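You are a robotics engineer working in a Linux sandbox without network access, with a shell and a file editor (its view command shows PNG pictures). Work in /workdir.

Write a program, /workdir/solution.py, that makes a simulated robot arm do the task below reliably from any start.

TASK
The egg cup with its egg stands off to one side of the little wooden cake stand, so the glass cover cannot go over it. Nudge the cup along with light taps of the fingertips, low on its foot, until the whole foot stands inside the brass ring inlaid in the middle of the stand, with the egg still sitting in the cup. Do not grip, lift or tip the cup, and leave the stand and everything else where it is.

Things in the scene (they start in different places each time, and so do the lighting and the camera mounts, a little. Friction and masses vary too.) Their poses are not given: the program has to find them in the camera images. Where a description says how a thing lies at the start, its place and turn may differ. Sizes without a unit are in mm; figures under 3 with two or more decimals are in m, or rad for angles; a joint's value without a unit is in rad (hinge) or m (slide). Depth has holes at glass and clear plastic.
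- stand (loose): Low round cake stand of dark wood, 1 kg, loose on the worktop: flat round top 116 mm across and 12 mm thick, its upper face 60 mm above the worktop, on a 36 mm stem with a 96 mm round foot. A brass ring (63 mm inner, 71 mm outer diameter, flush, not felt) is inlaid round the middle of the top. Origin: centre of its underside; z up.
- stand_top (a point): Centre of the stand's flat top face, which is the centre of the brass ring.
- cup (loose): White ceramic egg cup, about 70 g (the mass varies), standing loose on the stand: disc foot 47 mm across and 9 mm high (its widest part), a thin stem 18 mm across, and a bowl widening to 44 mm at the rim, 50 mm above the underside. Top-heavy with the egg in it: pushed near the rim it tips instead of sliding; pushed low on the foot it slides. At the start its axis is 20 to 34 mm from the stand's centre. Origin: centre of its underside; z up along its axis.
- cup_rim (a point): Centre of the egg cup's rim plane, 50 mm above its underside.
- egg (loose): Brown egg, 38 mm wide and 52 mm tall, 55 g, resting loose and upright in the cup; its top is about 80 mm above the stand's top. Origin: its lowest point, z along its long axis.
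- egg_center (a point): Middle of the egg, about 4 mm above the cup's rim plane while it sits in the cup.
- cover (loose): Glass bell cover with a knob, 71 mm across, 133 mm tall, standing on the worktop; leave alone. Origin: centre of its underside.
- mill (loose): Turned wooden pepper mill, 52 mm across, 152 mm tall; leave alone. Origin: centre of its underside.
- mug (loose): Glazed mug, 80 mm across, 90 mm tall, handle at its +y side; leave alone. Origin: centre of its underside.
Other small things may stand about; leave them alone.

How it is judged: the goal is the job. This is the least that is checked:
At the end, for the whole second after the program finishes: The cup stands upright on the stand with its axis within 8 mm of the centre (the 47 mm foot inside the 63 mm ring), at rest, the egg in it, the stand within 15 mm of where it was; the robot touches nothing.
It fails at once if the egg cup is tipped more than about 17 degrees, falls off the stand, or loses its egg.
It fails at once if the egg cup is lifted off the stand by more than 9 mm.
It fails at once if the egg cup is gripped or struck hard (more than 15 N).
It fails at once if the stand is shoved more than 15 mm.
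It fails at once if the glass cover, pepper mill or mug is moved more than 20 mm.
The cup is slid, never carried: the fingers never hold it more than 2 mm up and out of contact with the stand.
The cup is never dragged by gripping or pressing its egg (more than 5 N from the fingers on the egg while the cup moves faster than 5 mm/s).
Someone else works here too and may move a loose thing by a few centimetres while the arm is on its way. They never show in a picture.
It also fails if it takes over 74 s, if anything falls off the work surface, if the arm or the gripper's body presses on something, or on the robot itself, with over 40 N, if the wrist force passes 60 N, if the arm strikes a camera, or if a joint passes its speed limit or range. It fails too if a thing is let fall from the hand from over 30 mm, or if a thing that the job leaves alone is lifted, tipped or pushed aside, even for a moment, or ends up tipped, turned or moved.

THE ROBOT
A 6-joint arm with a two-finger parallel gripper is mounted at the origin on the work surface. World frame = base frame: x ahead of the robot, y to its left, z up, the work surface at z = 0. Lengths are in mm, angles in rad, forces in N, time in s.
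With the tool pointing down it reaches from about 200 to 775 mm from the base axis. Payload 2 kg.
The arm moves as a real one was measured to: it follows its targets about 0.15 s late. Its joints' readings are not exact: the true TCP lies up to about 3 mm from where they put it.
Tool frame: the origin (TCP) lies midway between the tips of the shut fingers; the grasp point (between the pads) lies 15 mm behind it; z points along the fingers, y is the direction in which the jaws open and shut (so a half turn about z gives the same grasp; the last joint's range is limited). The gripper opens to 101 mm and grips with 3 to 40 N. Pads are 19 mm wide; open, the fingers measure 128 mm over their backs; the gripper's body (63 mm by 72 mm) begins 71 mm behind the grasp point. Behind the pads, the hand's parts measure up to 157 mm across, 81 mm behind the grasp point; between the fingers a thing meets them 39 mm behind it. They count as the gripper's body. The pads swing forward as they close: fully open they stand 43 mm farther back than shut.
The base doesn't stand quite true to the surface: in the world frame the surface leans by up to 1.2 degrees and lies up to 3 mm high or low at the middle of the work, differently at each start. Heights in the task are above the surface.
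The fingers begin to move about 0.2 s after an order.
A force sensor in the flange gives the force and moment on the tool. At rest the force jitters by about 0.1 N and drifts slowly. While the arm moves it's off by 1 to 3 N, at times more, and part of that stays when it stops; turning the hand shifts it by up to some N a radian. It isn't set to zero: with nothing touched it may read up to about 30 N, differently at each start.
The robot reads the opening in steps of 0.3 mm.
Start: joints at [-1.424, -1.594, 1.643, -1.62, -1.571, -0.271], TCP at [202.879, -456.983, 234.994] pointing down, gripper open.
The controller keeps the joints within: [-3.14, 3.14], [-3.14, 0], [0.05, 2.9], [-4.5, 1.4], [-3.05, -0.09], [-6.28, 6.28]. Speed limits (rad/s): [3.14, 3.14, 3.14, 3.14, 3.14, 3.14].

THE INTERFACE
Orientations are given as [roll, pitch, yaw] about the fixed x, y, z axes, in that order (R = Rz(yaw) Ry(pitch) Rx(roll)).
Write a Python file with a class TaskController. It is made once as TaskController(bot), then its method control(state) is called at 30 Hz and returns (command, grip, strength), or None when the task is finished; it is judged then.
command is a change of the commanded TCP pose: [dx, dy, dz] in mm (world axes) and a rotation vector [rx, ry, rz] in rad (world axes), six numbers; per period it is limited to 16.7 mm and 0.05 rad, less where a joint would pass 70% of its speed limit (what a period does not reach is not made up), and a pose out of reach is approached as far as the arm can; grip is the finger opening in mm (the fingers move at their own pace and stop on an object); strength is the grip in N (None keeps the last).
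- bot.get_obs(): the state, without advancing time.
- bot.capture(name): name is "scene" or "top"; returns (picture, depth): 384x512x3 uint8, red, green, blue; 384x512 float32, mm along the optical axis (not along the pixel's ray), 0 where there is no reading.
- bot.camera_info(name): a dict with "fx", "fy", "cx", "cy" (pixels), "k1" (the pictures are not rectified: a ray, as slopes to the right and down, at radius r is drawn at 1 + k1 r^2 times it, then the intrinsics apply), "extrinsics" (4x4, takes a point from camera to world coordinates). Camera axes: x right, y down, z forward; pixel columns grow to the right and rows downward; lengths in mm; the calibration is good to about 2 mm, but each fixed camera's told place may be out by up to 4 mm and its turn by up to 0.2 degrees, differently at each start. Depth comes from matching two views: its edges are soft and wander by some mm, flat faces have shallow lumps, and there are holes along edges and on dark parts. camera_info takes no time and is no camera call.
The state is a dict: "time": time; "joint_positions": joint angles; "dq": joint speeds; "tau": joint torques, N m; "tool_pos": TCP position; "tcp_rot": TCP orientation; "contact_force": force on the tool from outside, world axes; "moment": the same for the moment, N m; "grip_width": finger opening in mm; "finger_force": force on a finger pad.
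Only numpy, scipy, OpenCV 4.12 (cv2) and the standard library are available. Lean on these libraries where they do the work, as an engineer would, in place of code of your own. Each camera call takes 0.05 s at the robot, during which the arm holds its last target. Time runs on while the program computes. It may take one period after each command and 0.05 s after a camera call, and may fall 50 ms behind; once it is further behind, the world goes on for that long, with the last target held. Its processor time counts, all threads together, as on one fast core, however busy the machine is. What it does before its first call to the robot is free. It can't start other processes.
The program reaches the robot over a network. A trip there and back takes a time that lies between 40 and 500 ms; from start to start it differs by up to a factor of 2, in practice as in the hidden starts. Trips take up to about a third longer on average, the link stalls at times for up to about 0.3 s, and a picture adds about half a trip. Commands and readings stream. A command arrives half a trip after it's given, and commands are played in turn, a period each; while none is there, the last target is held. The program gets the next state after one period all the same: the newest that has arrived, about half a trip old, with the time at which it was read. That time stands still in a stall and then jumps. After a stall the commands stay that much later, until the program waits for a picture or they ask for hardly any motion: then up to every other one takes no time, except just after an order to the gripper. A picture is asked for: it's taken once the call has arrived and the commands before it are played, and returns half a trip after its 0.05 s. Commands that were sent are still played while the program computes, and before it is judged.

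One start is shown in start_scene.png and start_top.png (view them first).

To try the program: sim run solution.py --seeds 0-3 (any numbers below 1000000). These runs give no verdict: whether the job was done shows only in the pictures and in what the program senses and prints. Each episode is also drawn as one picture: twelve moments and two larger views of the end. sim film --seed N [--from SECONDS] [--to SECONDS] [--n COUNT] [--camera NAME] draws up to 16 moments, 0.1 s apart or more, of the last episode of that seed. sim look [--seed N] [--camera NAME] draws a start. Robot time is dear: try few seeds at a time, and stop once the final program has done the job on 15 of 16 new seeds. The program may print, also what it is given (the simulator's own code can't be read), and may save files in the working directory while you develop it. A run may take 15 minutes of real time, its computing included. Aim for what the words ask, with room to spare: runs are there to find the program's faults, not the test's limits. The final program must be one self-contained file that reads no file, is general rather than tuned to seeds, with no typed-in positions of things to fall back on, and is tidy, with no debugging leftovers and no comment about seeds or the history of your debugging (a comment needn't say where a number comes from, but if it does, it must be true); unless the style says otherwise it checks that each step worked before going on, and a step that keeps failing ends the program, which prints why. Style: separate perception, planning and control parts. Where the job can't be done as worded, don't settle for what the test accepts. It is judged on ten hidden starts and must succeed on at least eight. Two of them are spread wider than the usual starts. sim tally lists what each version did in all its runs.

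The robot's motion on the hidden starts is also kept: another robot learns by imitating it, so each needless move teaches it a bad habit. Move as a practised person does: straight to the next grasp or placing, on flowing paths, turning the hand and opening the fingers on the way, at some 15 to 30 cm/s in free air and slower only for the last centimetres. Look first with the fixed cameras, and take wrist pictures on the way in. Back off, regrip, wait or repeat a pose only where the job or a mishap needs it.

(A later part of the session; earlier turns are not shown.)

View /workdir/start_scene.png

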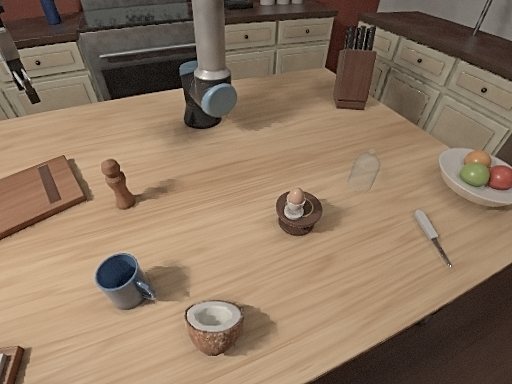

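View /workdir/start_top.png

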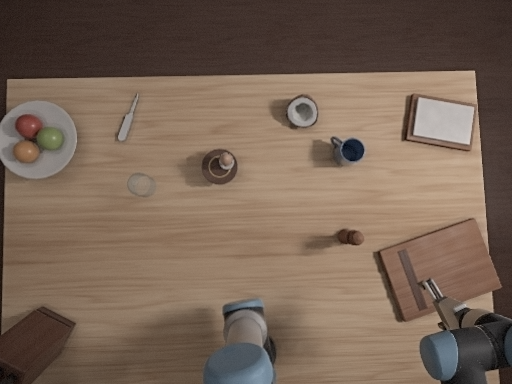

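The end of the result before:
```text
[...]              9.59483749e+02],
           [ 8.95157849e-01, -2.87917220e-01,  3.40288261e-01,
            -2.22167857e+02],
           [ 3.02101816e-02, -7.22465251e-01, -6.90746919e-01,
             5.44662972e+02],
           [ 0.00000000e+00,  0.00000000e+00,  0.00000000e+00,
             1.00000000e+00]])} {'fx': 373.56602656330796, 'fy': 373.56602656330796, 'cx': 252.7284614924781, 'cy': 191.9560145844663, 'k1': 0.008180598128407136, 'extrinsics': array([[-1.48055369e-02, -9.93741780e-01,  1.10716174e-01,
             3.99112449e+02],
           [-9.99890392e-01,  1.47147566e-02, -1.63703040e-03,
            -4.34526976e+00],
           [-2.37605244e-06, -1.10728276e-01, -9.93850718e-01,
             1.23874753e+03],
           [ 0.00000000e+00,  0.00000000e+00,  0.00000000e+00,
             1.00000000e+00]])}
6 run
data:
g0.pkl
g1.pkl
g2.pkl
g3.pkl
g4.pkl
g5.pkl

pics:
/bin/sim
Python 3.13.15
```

```bash
cd /workdir; cat > view.py <<'E'
import pickle,cv2,numpy as np,sys
D=[pickle.load(open(f'data/g{k}.pkl','rb')) for k in range(6)]
cv2.imwrite('v_top.png',np.vstack([np.hstack([D[i*3+j]['top'][0][0][...,::-1] for j in range(3)]) for i in range(2)]))
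cv2.imwrite('v_scene.png',np.vstack([np.hstack([D[i*3+j]['scene'][0][0][...,::-1] for j in range(3)]) for i in range(2)]))
E
python3 view.py; sim look --seed 0; sim look --seed 0 --camera wrist;  ls pics
```

View /workdir/v_top.png

View /workdir/v_scene.png

```text
picture: /workdir/pics/look_1.png
look_1.png
refused: cameras: scene, top
```

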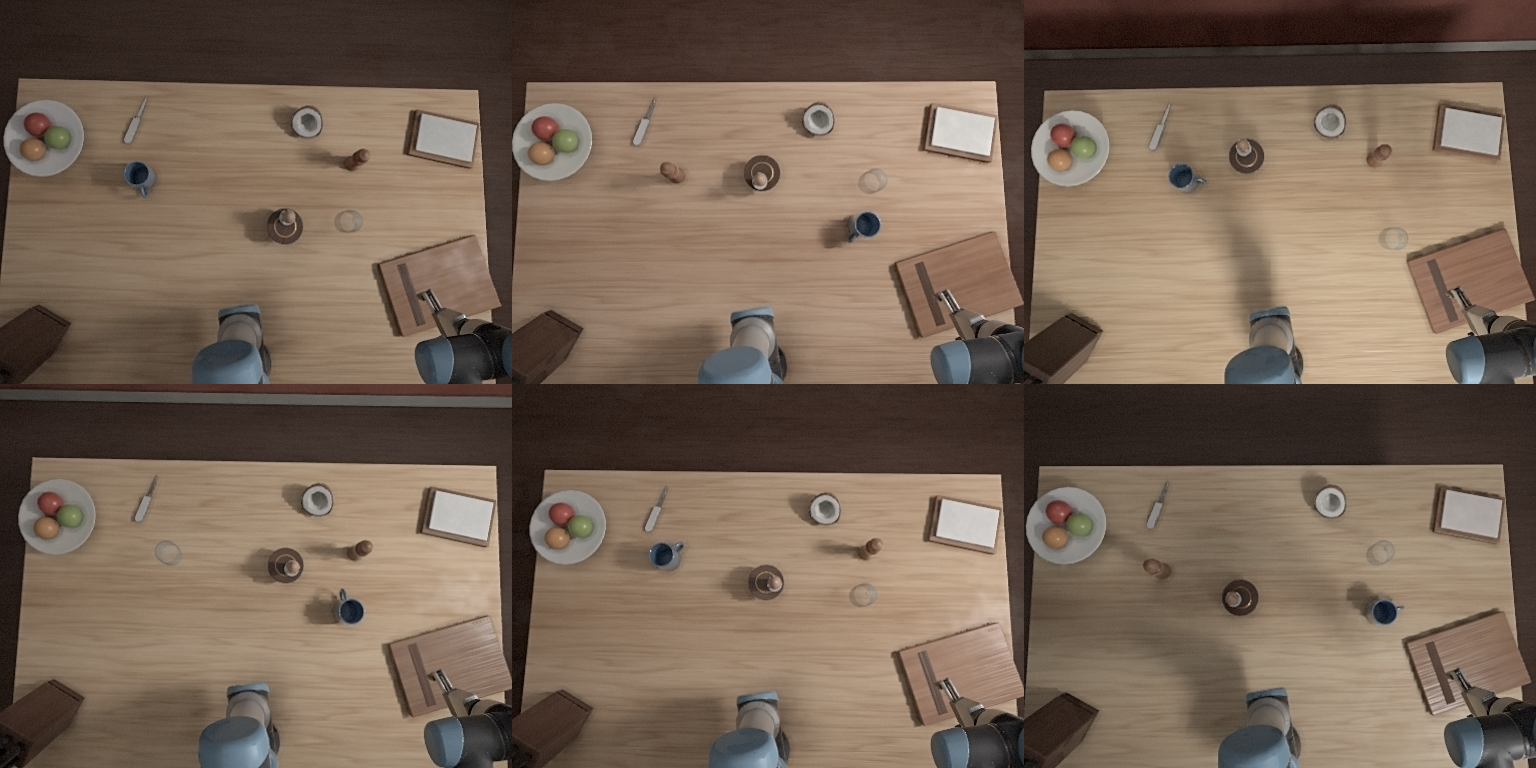

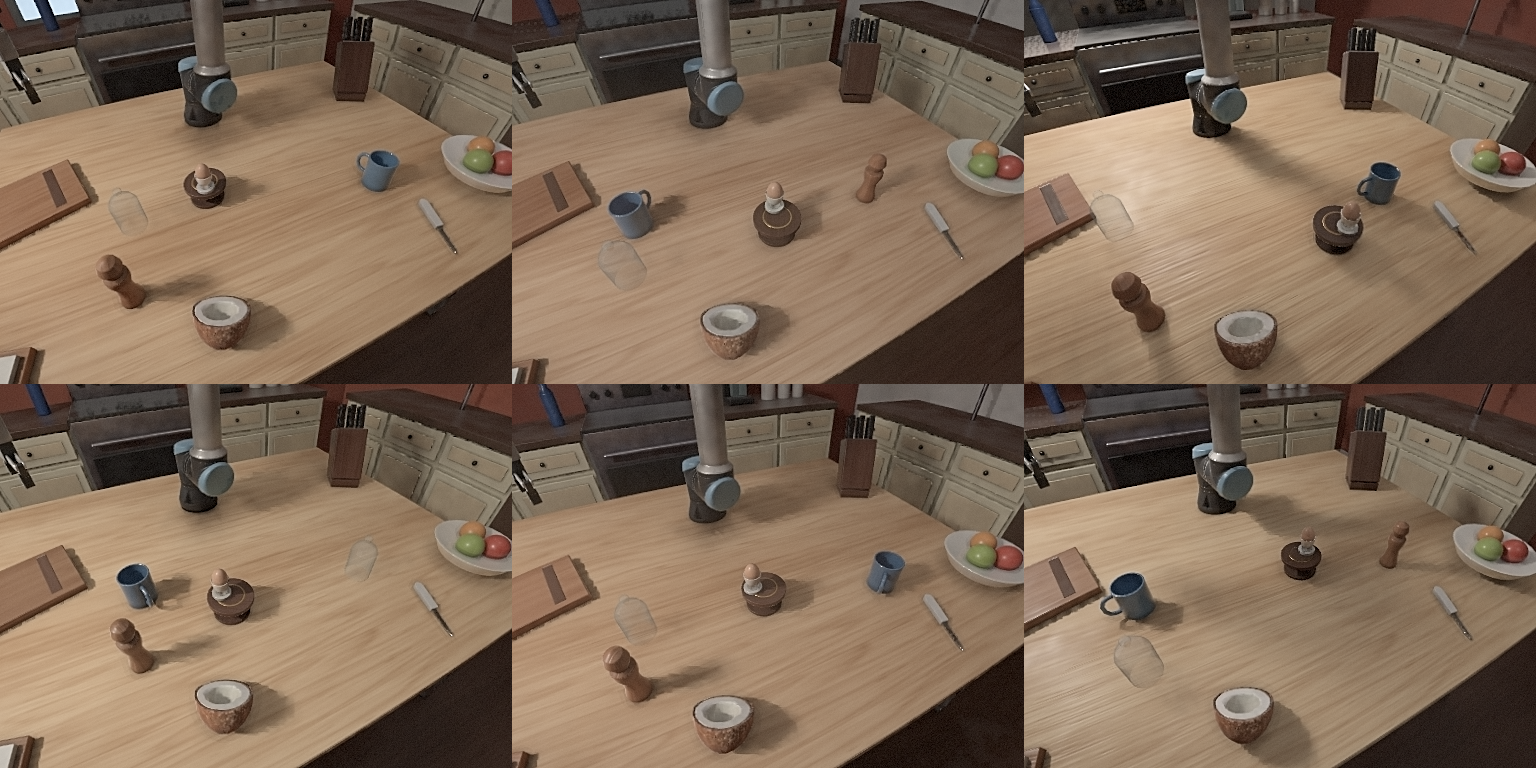

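```bash
cd /workdir; cat > view.py <<'E'
import pickle,cv2,numpy as np,sys
D=[pickle.load(open(f'data/g{k}.pkl','rb')) for k in range(6)]
T=[(285,226),(250,173),(222,156),(285,181),(254,198),(216,213)]
S=[(205,185),(265,215),(314,226),(230,214),(252,207),(277,171)]
def cloud(depth,ci):
    v,u=np.mgrid[:384,:512]
    x=(u-ci['cx'])/ci['fx'];y=(v-ci['cy'])/ci['fy'];xd,yd=x,y
    for _ in range(8):
        f=1+ci['k1']*(x*x+y*y);x=xd/f;y=yd/f
    P=np.stack([x*depth,y*depth,depth],-1);E=ci['extrinsics']
    return P@E[:3,:3].T+E[:3,3]
rows=[]
for n,C,h in(('top',T,28),('scene',S,38)):
    a=[];b=[]
    for d,(u,v) in zip(D,C):
        im,dp=d[n][0];z=cloud(dp,d[n+'_info'])[...,2]
        a.append(cv2.resize(im[v-h:v+h,u-h:u+h,::-1],(320,320),interpolation=cv2.INTER_NEAREST))
        c=cv2.applyColorMap(np.clip((z+10)*255/160,0,255).astype('u1'),cv2.COLORMAP_TURBO);c[dp==0]=0
        b.append(cv2.resize(c[v-h:v+h,u-h:u+h],(320,320),interpolation=cv2.INTER_NEAREST))
        print(n,np.std((d[n][0][0].astype(float)-d[n][1][0])),np.median(np.abs(d[n][0][1]-d[n][1][1])))
    rows+=[np.hstack(a),np.hstack(b)]
cv2.imwrite('v.png',np.vstack(rows))
E
python3 view.py
```

View /workdir/v.png

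View /workdir/pics/look_1.png

```text
top 2.7879047986941585 3.0084229
top 2.3809525030404766 2.9110107
top 2.7270093466790204 3.0315552
top 2.5877034414031983 3.008667
top 2.7272206902980485 3.0957031
top 2.773380759122595 2.9605103
scene 3.232784754001677 1.7322845
scene 3.106800025678452 1.7321777
scene 3.3140894811611923 1.7748108
scene 3.1757312919196847 1.7731323
scene 3.3061365731756984 1.822937
scene 3.334979930004906 1.7673645
```

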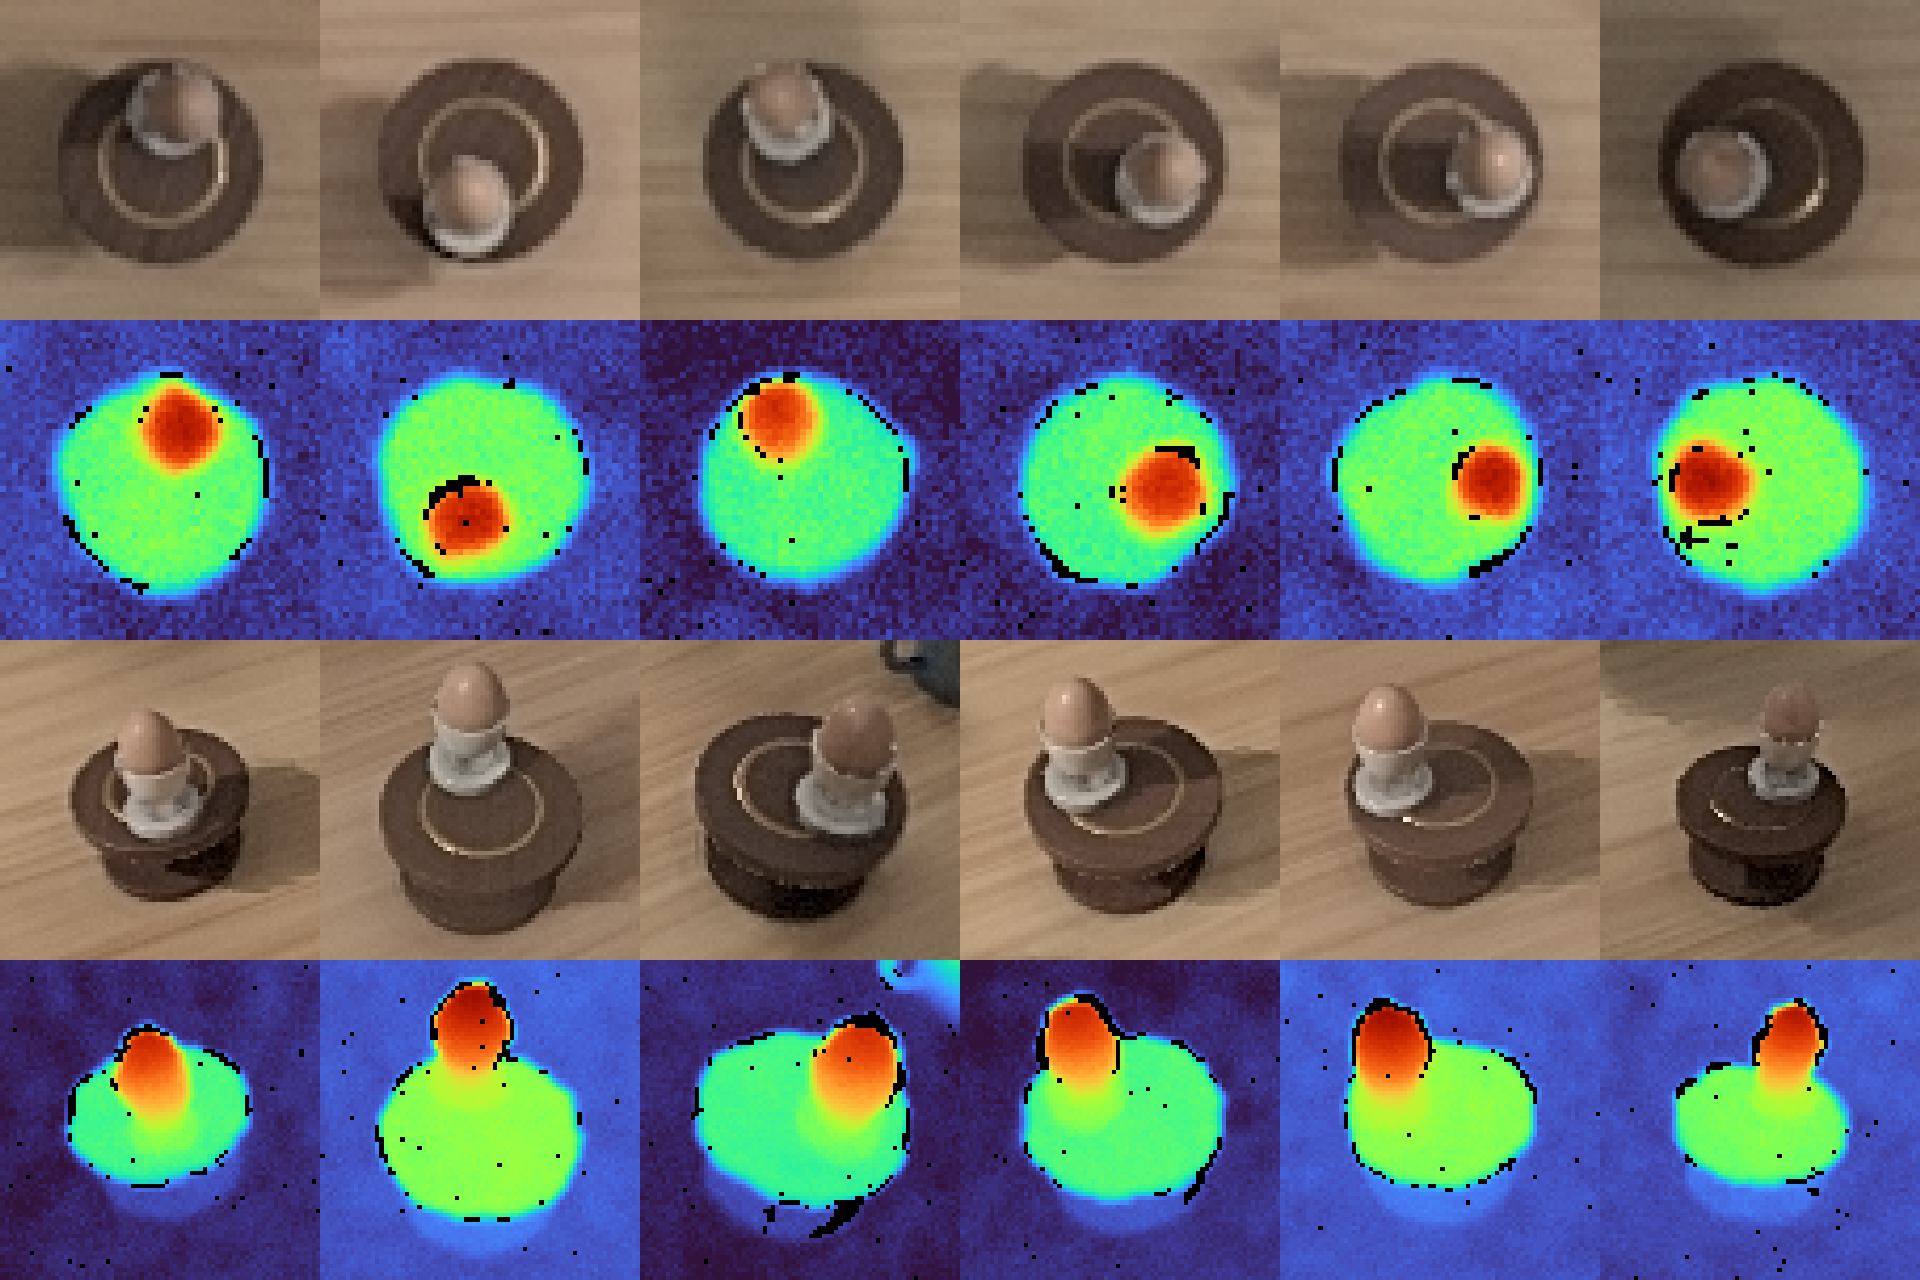

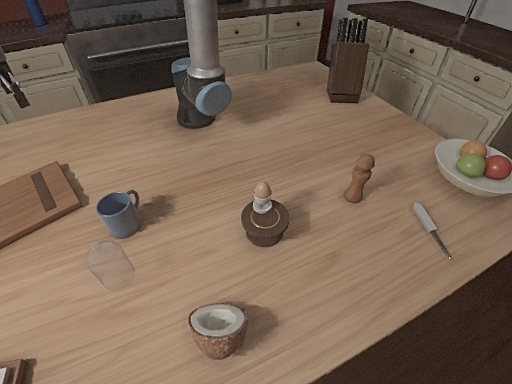

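```bash
cd /workdir; cat > kin.py <<'E'
import numpy as np
def fk(q,d,a):
    al=[np.pi/2,0,0,np.pi/2,-np.pi/2,0];T=np.eye(4);out=[]
    for i in range(6):
        c,s,ca,sa=np.cos(q[i]),np.sin(q[i]),np.cos(al[i]),np.sin(al[i])
        T=T@np.array([[c,-s*ca,s*sa,a[i]*c],[s,c*ca,-c*sa,a[i]*s],[0,sa,ca,d[i]],[0,0,0,1]]);out.append(T)
    return out
if __name__=='__main__':
    np.set_printoptions(precision=3,suppress=True)
    q=[-1.424292, -1.593888,  1.643412, -1.620324, -1.570788, -0.271284]
    print(fk(q,[89.159,0,0,109.15,94.65,82.3],[0,-425,-392.25,0,0,0])[-1])
    print(fk(q,[162.5,0,0,133.3,99.7,99.6],[0,-425,-392.2,0,0,0])[-1])
    from scipy.spatial.transform import Rotation as R
    print(R.from_euler('xyz',[np.pi,0,-1.153]).as_matrix())
E
python3 kin.py
```

```text
[[   0.914    0.406   -0.    -177.557]
 [   0.406   -0.914    0.     455.567]
 [  -0.      -0.      -1.     412.328]
 [   0.       0.       0.       1.   ]]
[[   0.914    0.406   -0.    -202.178]
 [   0.406   -0.914    0.     456.988]
 [  -0.      -0.      -1.     468.372]
 [   0.       0.       0.       1.   ]]
[[ 0.406 -0.914 -0.   ]
 [-0.914 -0.406 -0.   ]
 [ 0.     0.    -1.   ]]
```

```bash
cd /workdir; cat > devlib.txt <<'E'
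import numpy as np, pickle, os
from scipy.spatial.transform import Rotation as Rot
class Base:
    def __init__(s, bot):
        s.bot=bot; s.st=bot.get_obs(); s.p=s.st['tool_pos'].copy(); s.R=Rot.from_euler('xyz',s.st['tcp_rot']); s.g=101; s.log=[]
        s.gen=s.run()
    def control(s,state):
        s.st=state; s.log.append((dict(state),s.p.copy()))
        return next(s.gen,None)
    def cmd(s,p,R):
        c=np.r_[p-s.p,(R*s.R.inv()).as_rotvec()]; s.p=np.array(p,float); s.R=R
        return c,s.g,10
    def move(s,p,R=None,T=2):
        p=np.array(p,float);R=s.R if R is None else R
        p0,R0=s.p.copy(),s.R; rv=(R*R0.inv()).as_rotvec(); n=int(T*30)
        for i in range(1,n+1):
            t=i/n; t=t*t*(3-2*t)
            yield s.cmd(p0+t*(p-p0),Rot.from_rotvec(rv*t)*R0)
    def wait(s,T):
        for i in range(int(T*30)): yield s.cmd(s.p,s.R)
E
cp devlib.txt close.py; cat >> close.py <<'E'
class TaskController(Base):
    def run(s):
        E=s.bot.camera_info('scene')['extrinsics']; out=[]
        P=E[:3,3]+E[:3,2]*215+E[:3,1]*85
        z=E[:3,1];y=-E[:3,0]
        if y@s.R.as_matrix()[:,1]<0:y=-y
        R=Rot.from_matrix(np.c_[np.cross(y,z),y,z])
        s.g=0
        yield from s.move([450,-350,380],T=2)
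        yield from s.move(P,R,4)
        for ang,g in((0,0),(0,26),(45,26),(90,26),(90,0)):
            s.g=g
            yield from s.move(P,R*Rot.from_euler('z',ang,degrees=True),1.2)
            yield from s.wait(.8)
            out.append((s.bot.capture('scene'),s.bot.capture('top'),s.bot.get_obs()))
            print(P,out[-1][2]['tool_pos'],out[-1][2]['grip_width'])
        yield from s.move([400,-150,300],Rot.from_euler('xyz',[np.pi,0,-1]),3.5)
        yield from s.move([380,100,14],T=3)
        yield from s.wait(1)
        f0=s.st['contact_force'];k=len(s.log)
        while s.st['contact_force'][2]-f0[2]<3 and s.p[2]>-10:
            yield s.cmd(s.p-[0,0,0.1],s.R)
        yield from s.wait(.6)
        yield from s.move(s.p+[0,0,10],T=1)
        for st,p in s.log[k::3]: print(round(st['time'],2),p[2].round(2),st['tool_pos'].round(2),(st['contact_force']-f0).round(2))
        pickle.dump((out,s.bot.camera_info('scene'),s.bot.camera_info('top'),s.log),open('data/close.pkl','wb'))
E
sim run close.py --seeds 0
```

```text
seed 0: stopped at 32.03 s: the force at the wrist passed 60 N (32.03 s)
  peaks (forces smoothed over 0.04 s; joint_speed as a share of its limit): {'wrist_N': 60.23, 'joint_speed': 0.3}
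  printed:
    [ 872.16742125 -163.65576552  350.93685026] [ 872.17952398 -163.68918602  350.94859688] -0.0
    [ 872.16742125 -163.65576552  350.93685026] [ 872.18276945 -163.72216153  350.98589747] 26.124000000000002
    [ 872.16742125 -163.65576552  350.93685026] [ 872.18134869 -163.71063683  351.00219691] 26.124000000000002
    [ 872.16742125 -163.65576552  350.93685026] [ 872.20366665 -163.60536349  351.01168548] 26.124000000000002
    [ 872.16742125 -163.65576552  350.93685026] [ 872.1728317  -163.69126964  350.96705723] 0.0
seed 0 drawn, picture: /workdir/pics/film_7_0.png
1 run
```

View /workdir/pics/film_7_0.png

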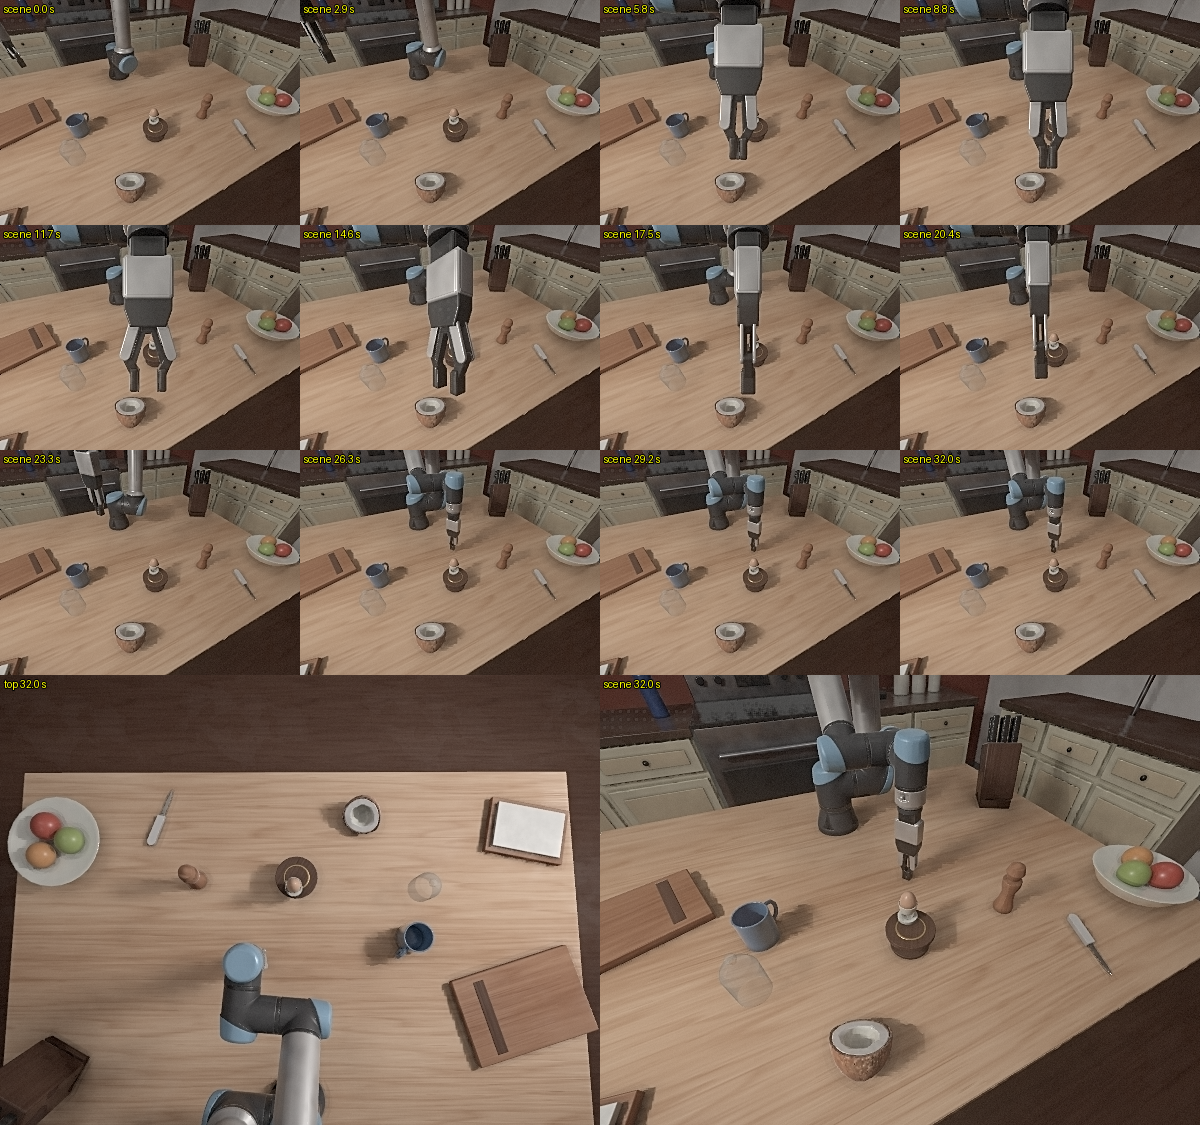

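```bash
cd /workdir; cp devlib.txt close.py; cat >> close.py <<'E'
class TaskController(Base):
    def run(s):
        E=s.bot.camera_info('scene')['extrinsics']; out=[]
        first=(s.bot.capture('scene'),s.bot.capture('top'),s.bot.get_obs())
        P=E[:3,3]+E[:3,2]*190+E[:3,1]*85
        z=E[:3,1];y=-E[:3,0]
        if y@s.R.as_matrix()[:,1]<0:y=-y
        R=Rot.from_matrix(np.c_[np.cross(y,z),y,z])
        s.g=0
        yield from s.move([450,-350,380],T=1.5)
        yield from s.move(P,R,2.5)
        for ang,g in((0,0),(0,26),(90,26),(90,0)):
            s.g=g
            yield from s.move(P,R*Rot.from_euler('z',ang,degrees=True),1.2)
            yield from s.wait(.6)
            out.append((s.bot.capture('scene'),s.bot.capture('top'),s.bot.get_obs()))
        pickle.dump((out,s.bot.camera_info('scene'),s.bot.camera_info('top'),first),open('data/close.pkl','wb'))
        yield from s.move([400,-150,300],Rot.from_euler('xyz',[np.pi,0,-1]),2.5)
        yield from s.move([380,100,6],T=2.5)
        yield from s.wait(1)
        f0=s.st['contact_force'];k=len(s.log)
        while s.st['contact_force'][2]-f0[2]<1.5 and s.p[2]>-10:
            yield s.cmd(s.p-[0,0,0.03],s.R)
        k=len(s.log)-12
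        yield from s.move(s.p+[0,0,10],T=1)
        for st,p in s.log[k:]: print(round(st['time'],2),p[2].round(2),st['tool_pos'].round(2),(st['contact_force']-f0).round(2))
E
sim run close.py --seeds 0
cat > view.py <<'E'
import pickle,cv2,numpy as np
out,cs,ct,first=pickle.load(open('data/close.pkl','rb'))
cv2.imwrite('v.png',np.hstack([cv2.resize(cv2.convertScaleAbs(o[0][0][:340,176:336,::-1],alpha=1.5),None,fx=3,fy=3,interpolation=cv2.INTER_CUBIC) for o in out]))
E
python3 view.py
```

View /workdir/v.png

```text
seed 0: ran (27.87 s)
  peaks (forces smoothed over 0.04 s; joint_speed as a share of its limit): {'wrist_N': 9.67, 'joint_speed': 0.47}
  printed:
    24.82 2.4 [379.99  99.99   2.76] [-0.59  0.65  0.07]
    24.83 2.37 [380.    99.99   2.74] [-0.52  0.85  0.23]
    24.87 2.34 [380.01  99.99   2.71] [-0.39  0.56  0.  ]
    24.94 2.31 [379.97  99.99   2.64] [-0.26  0.71 -0.11]
    24.98 2.28 [380.03  99.96   2.63] [-0.16  0.5   0.13]
    25.02 2.25 [380.02  99.96   2.58] [-0.44  0.9   0.3 ]
    25.05 2.22 [380.04  99.96   2.56] [-0.17  0.56  0.1 ]
    25.07 2.19 [380.01  99.98   2.55] [-0.34  0.52  0.14]
    25.08 2.16 [380.02  99.97   2.51] [-0.5   0.84 -0.12]
    25.12 2.13 [380.02  99.95   2.5 ] [-0.51  0.33  0.31]
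    25.15 2.1 [380.04  99.98   2.48] [-0.52  0.62  0.56]
    25.22 2.07 [380.06  99.98   2.43] [-1.19  0.62  2.48]
    25.25 2.1 [380.04 100.     2.4 ] [-1.5   0.56  3.07]
    25.27 2.2 [380.05 100.     2.41] [-1.93  0.82  3.91]
    25.31 2.35 [380.05  99.99   2.4 ] [-2.18  0.74  4.97]
    25.33 2.56 [380.08  99.97   2.4 ] [-2.57  0.92  5.15]
    25.37 2.81 [380.04 100.     2.35] [-3.06  0.85  6.16]
    25.4 3.11 [380.09  99.97   2.39] [-3.31  0.61  7.1 ]
    25.45 3.45 [380.05 100.01   2.35] [-3.9   0.88  8.57]
    25.48 3.82 [380.07 100.     2.36] [-4.39  0.98  9.37]
    25.51 4.23 [380.11  99.98   2.37] [-4.29  0.77  9.49]
    25.52 4.66 [380.07 100.     2.34] [-4.26  1.12  9.04]
    25.55 5.12 [380.08  99.97   2.38] [-3.87  0.48  7.81]
    25.58 5.59 [380.08  99.97   2.4 ] [-2.43  0.8   4.97]
    25.62 6.08 [379.99 100.02   2.42] [-1.2   0.53  1.74]
    25.65 6.57 [380.   100.     2.52] [-0.22  0.58 -0.01]
    25.72 7.07 [380.02 100.     2.92] [-0.74  0.97 -0.01]
    25.75 7.57 [379.98  99.96   3.13] [-0.5   0.57  0.34]
    25.77 8.06 [380.01 100.     3.39] [-0.35  0.89  0.19]
    25.78 8.55 [379.98  99.97   3.45] [-0.22  0.95  0.13]
    25.78 9.02 [379.98  99.97   3.45] [-0.22  0.95  0.13]
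    25.78 9.48 [379.98  99.97   3.45] [-0.22  0.95  0.13]
    25.78 9.91 [379.98  99.97   3.45] [-0.22  0.95  0.13]
    25.78 10.32 [379.98  99.97   3.45] [-0.22  0.95  0.13]
    25.97 10.69 [380.    99.98   5.71] [-0.48  0.53  0.04]
    26.0 11.03 [380.02 100.01   6.14] [-0.26  0.73 -0.11]
    26.05 11.33 [380.1   99.99   6.65] [-0.32  0.74 -0.01]
    26.08 11.58 [380.04  99.99   6.77] [-0.43  0.81 -0.16]
    26.11 11.79 [380.04  99.99   6.87] [-0.05  0.58 -0.02]
    26.13 11.94 [380.02  99.98   6.93] [-0.4   0.63 -0.69]
    26.17 12.04 [380.    99.99   7.11] [-0.42  0.71 -0.47]
    26.21 12.07 [379.99  99.99   7.44] [-0.37  0.43 -0.8 ]
seed 0 drawn, picture: /workdir/pics/film_8_0.png
1 run
```

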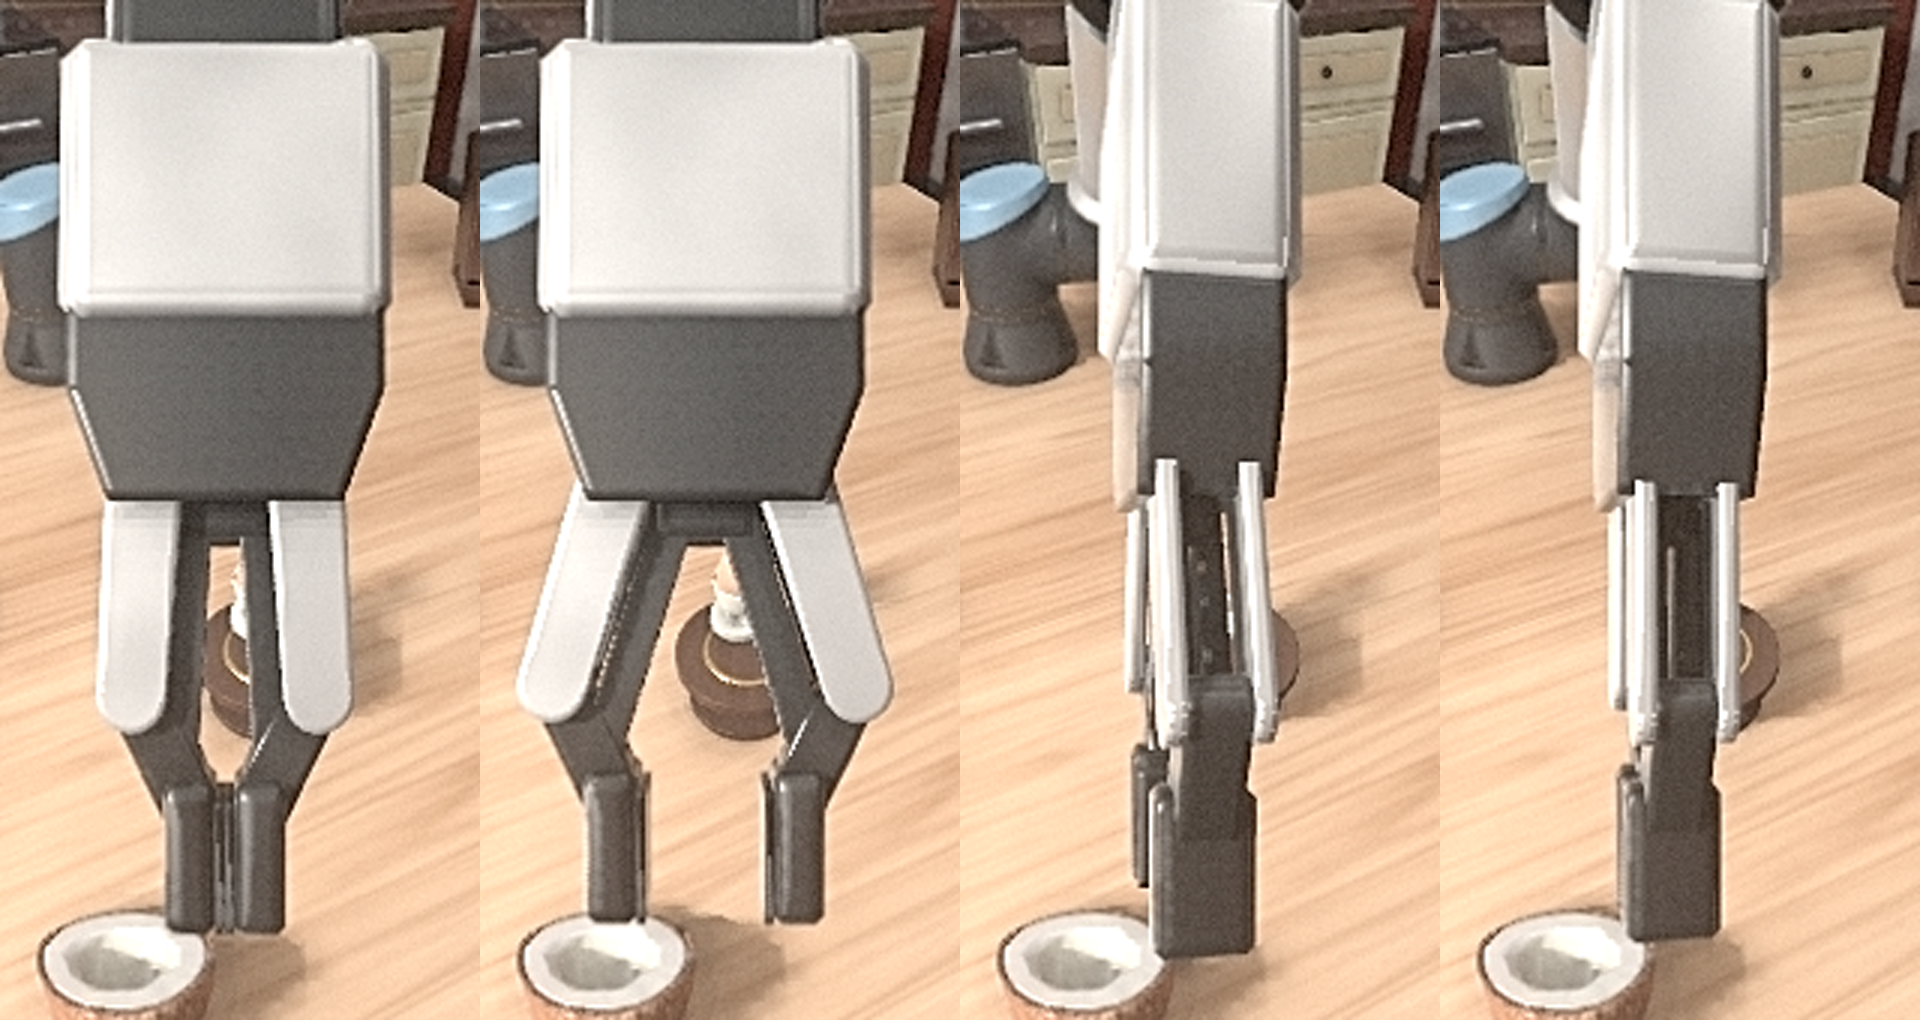

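```bash
cd /workdir; cat > an.py <<'E'
import pickle,cv2,numpy as np
np.set_printoptions(precision=3,suppress=True,linewidth=150)
D=[pickle.load(open(f'data/g{k}.pkl','rb')) for k in range(6)]
def cloud(depth,ci):
    v,u=np.mgrid[:384,:512]
    x=(u-ci['cx'])/ci['fx'];y=(v-ci['cy'])/ci['fy'];xd,yd=x,y
    for _ in range(8):
        f=1+ci['k1']*(x*x+y*y);x=xd/f;y=yd/f
    P=np.stack([x*depth,y*depth,depth],-1);E=ci['extrinsics']
    return P@E[:3,:3].T+E[:3,3]
rows=[]
for k,d in enumerate(D):
  r=[]
  for n in('top','scene'):
    for j in range(2):
        dp=d[n][j][1];P=cloud(dp,d[n+'_info'])
        m=(dp>0)&(abs(P[...,2])<25)&(P[...,0]>250)&(P[...,0]<720)&(abs(P[...,1])<350)
        A=np.dstack([P[...,0]-500,P[...,1],np.ones_like(dp)]);mm=m
        for t in(10,6,6):
            c=np.linalg.lstsq(A[mm],P[mm][:,2],rcond=None)[0];res=P[...,2]-A@c;mm=m&(abs(res)<t)
        top=(abs(res-60)<8)&(dp>0);top=cv2.morphologyEx(top.astype('u1'),cv2.MORPH_ERODE,np.ones((5,5)))>0
        top&=(P[...,0]>250)&(P[...,0]<720)&(abs(P[...,1])<250)
        print(k,n,np.degrees(c[:2]),c[2].round(2),res[mm].std().round(2),'stand',np.median(res[top]).round(2))
        if k<3:r.append(cv2.applyColorMap(np.clip(cv2.GaussianBlur(np.clip(res,-8,8)*(dp>0),(0,0),1.5)*32+128,0,255).astype('u1'),cv2.COLORMAP_TURBO))
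  if r:rows.append(np.hstack(r))
cv2.imwrite('v.png',np.vstack(rows))
E
python3 an.py
```

View /workdir/v.png

```text
0 top [0.404 0.764] 1.28 2.59 stand 60.53
0 top [0.363 0.76 ] 1.3 2.62 stand 60.17
0 scene [0.172 1.003] -3.3 1.37 stand 60.16
0 scene [0.154 1.015] -3.27 1.4 stand 60.23
1 top [-0.093  0.662] 0.94 2.59 stand 59.95
1 top [-0.127  0.626] 1.01 2.58 stand 60.2
1 scene [-0.256  0.759] 5.84 1.4 stand 60.6
1 scene [-0.235  0.779] 5.89 1.4 stand 60.65
2 top [-0.89   0.181] -3.71 2.63 stand 60.29
2 top [-0.915  0.133] -3.84 2.65 stand 60.05
2 scene [-0.905  0.049] -4.4 1.42 stand 60.17
2 scene [-0.889  0.045] -4.41 1.43 stand 60.14
3 top [1.056 0.187] -5.47 2.6 stand 60.17
3 top [1.144 0.154] -5.41 2.57 stand 60.9
3 scene [1.133 0.23 ] -4.78 1.46 stand 59.75
3 scene [1.131 0.211] -4.77 1.42 stand 60.11
4 top [-0.747 -0.24 ] 1.27 2.63 stand 58.62
4 top [-0.773 -0.247] 1.11 2.64 stand 59.36
4 scene [-0.778 -0.116] 5.22 1.43 stand 60.37
4 scene [-0.755 -0.097] 5.24 1.45 stand 60.45
5 top [-0.027  1.049] -0.37 2.59 stand 60.56
5 top [-0.021  1.013] -0.35 2.59 stand 60.42
5 scene [-0.206  0.913] 0.53 1.39 stand 60.1
5 scene [-0.203  0.902] 0.56 1.41 stand 59.5
```

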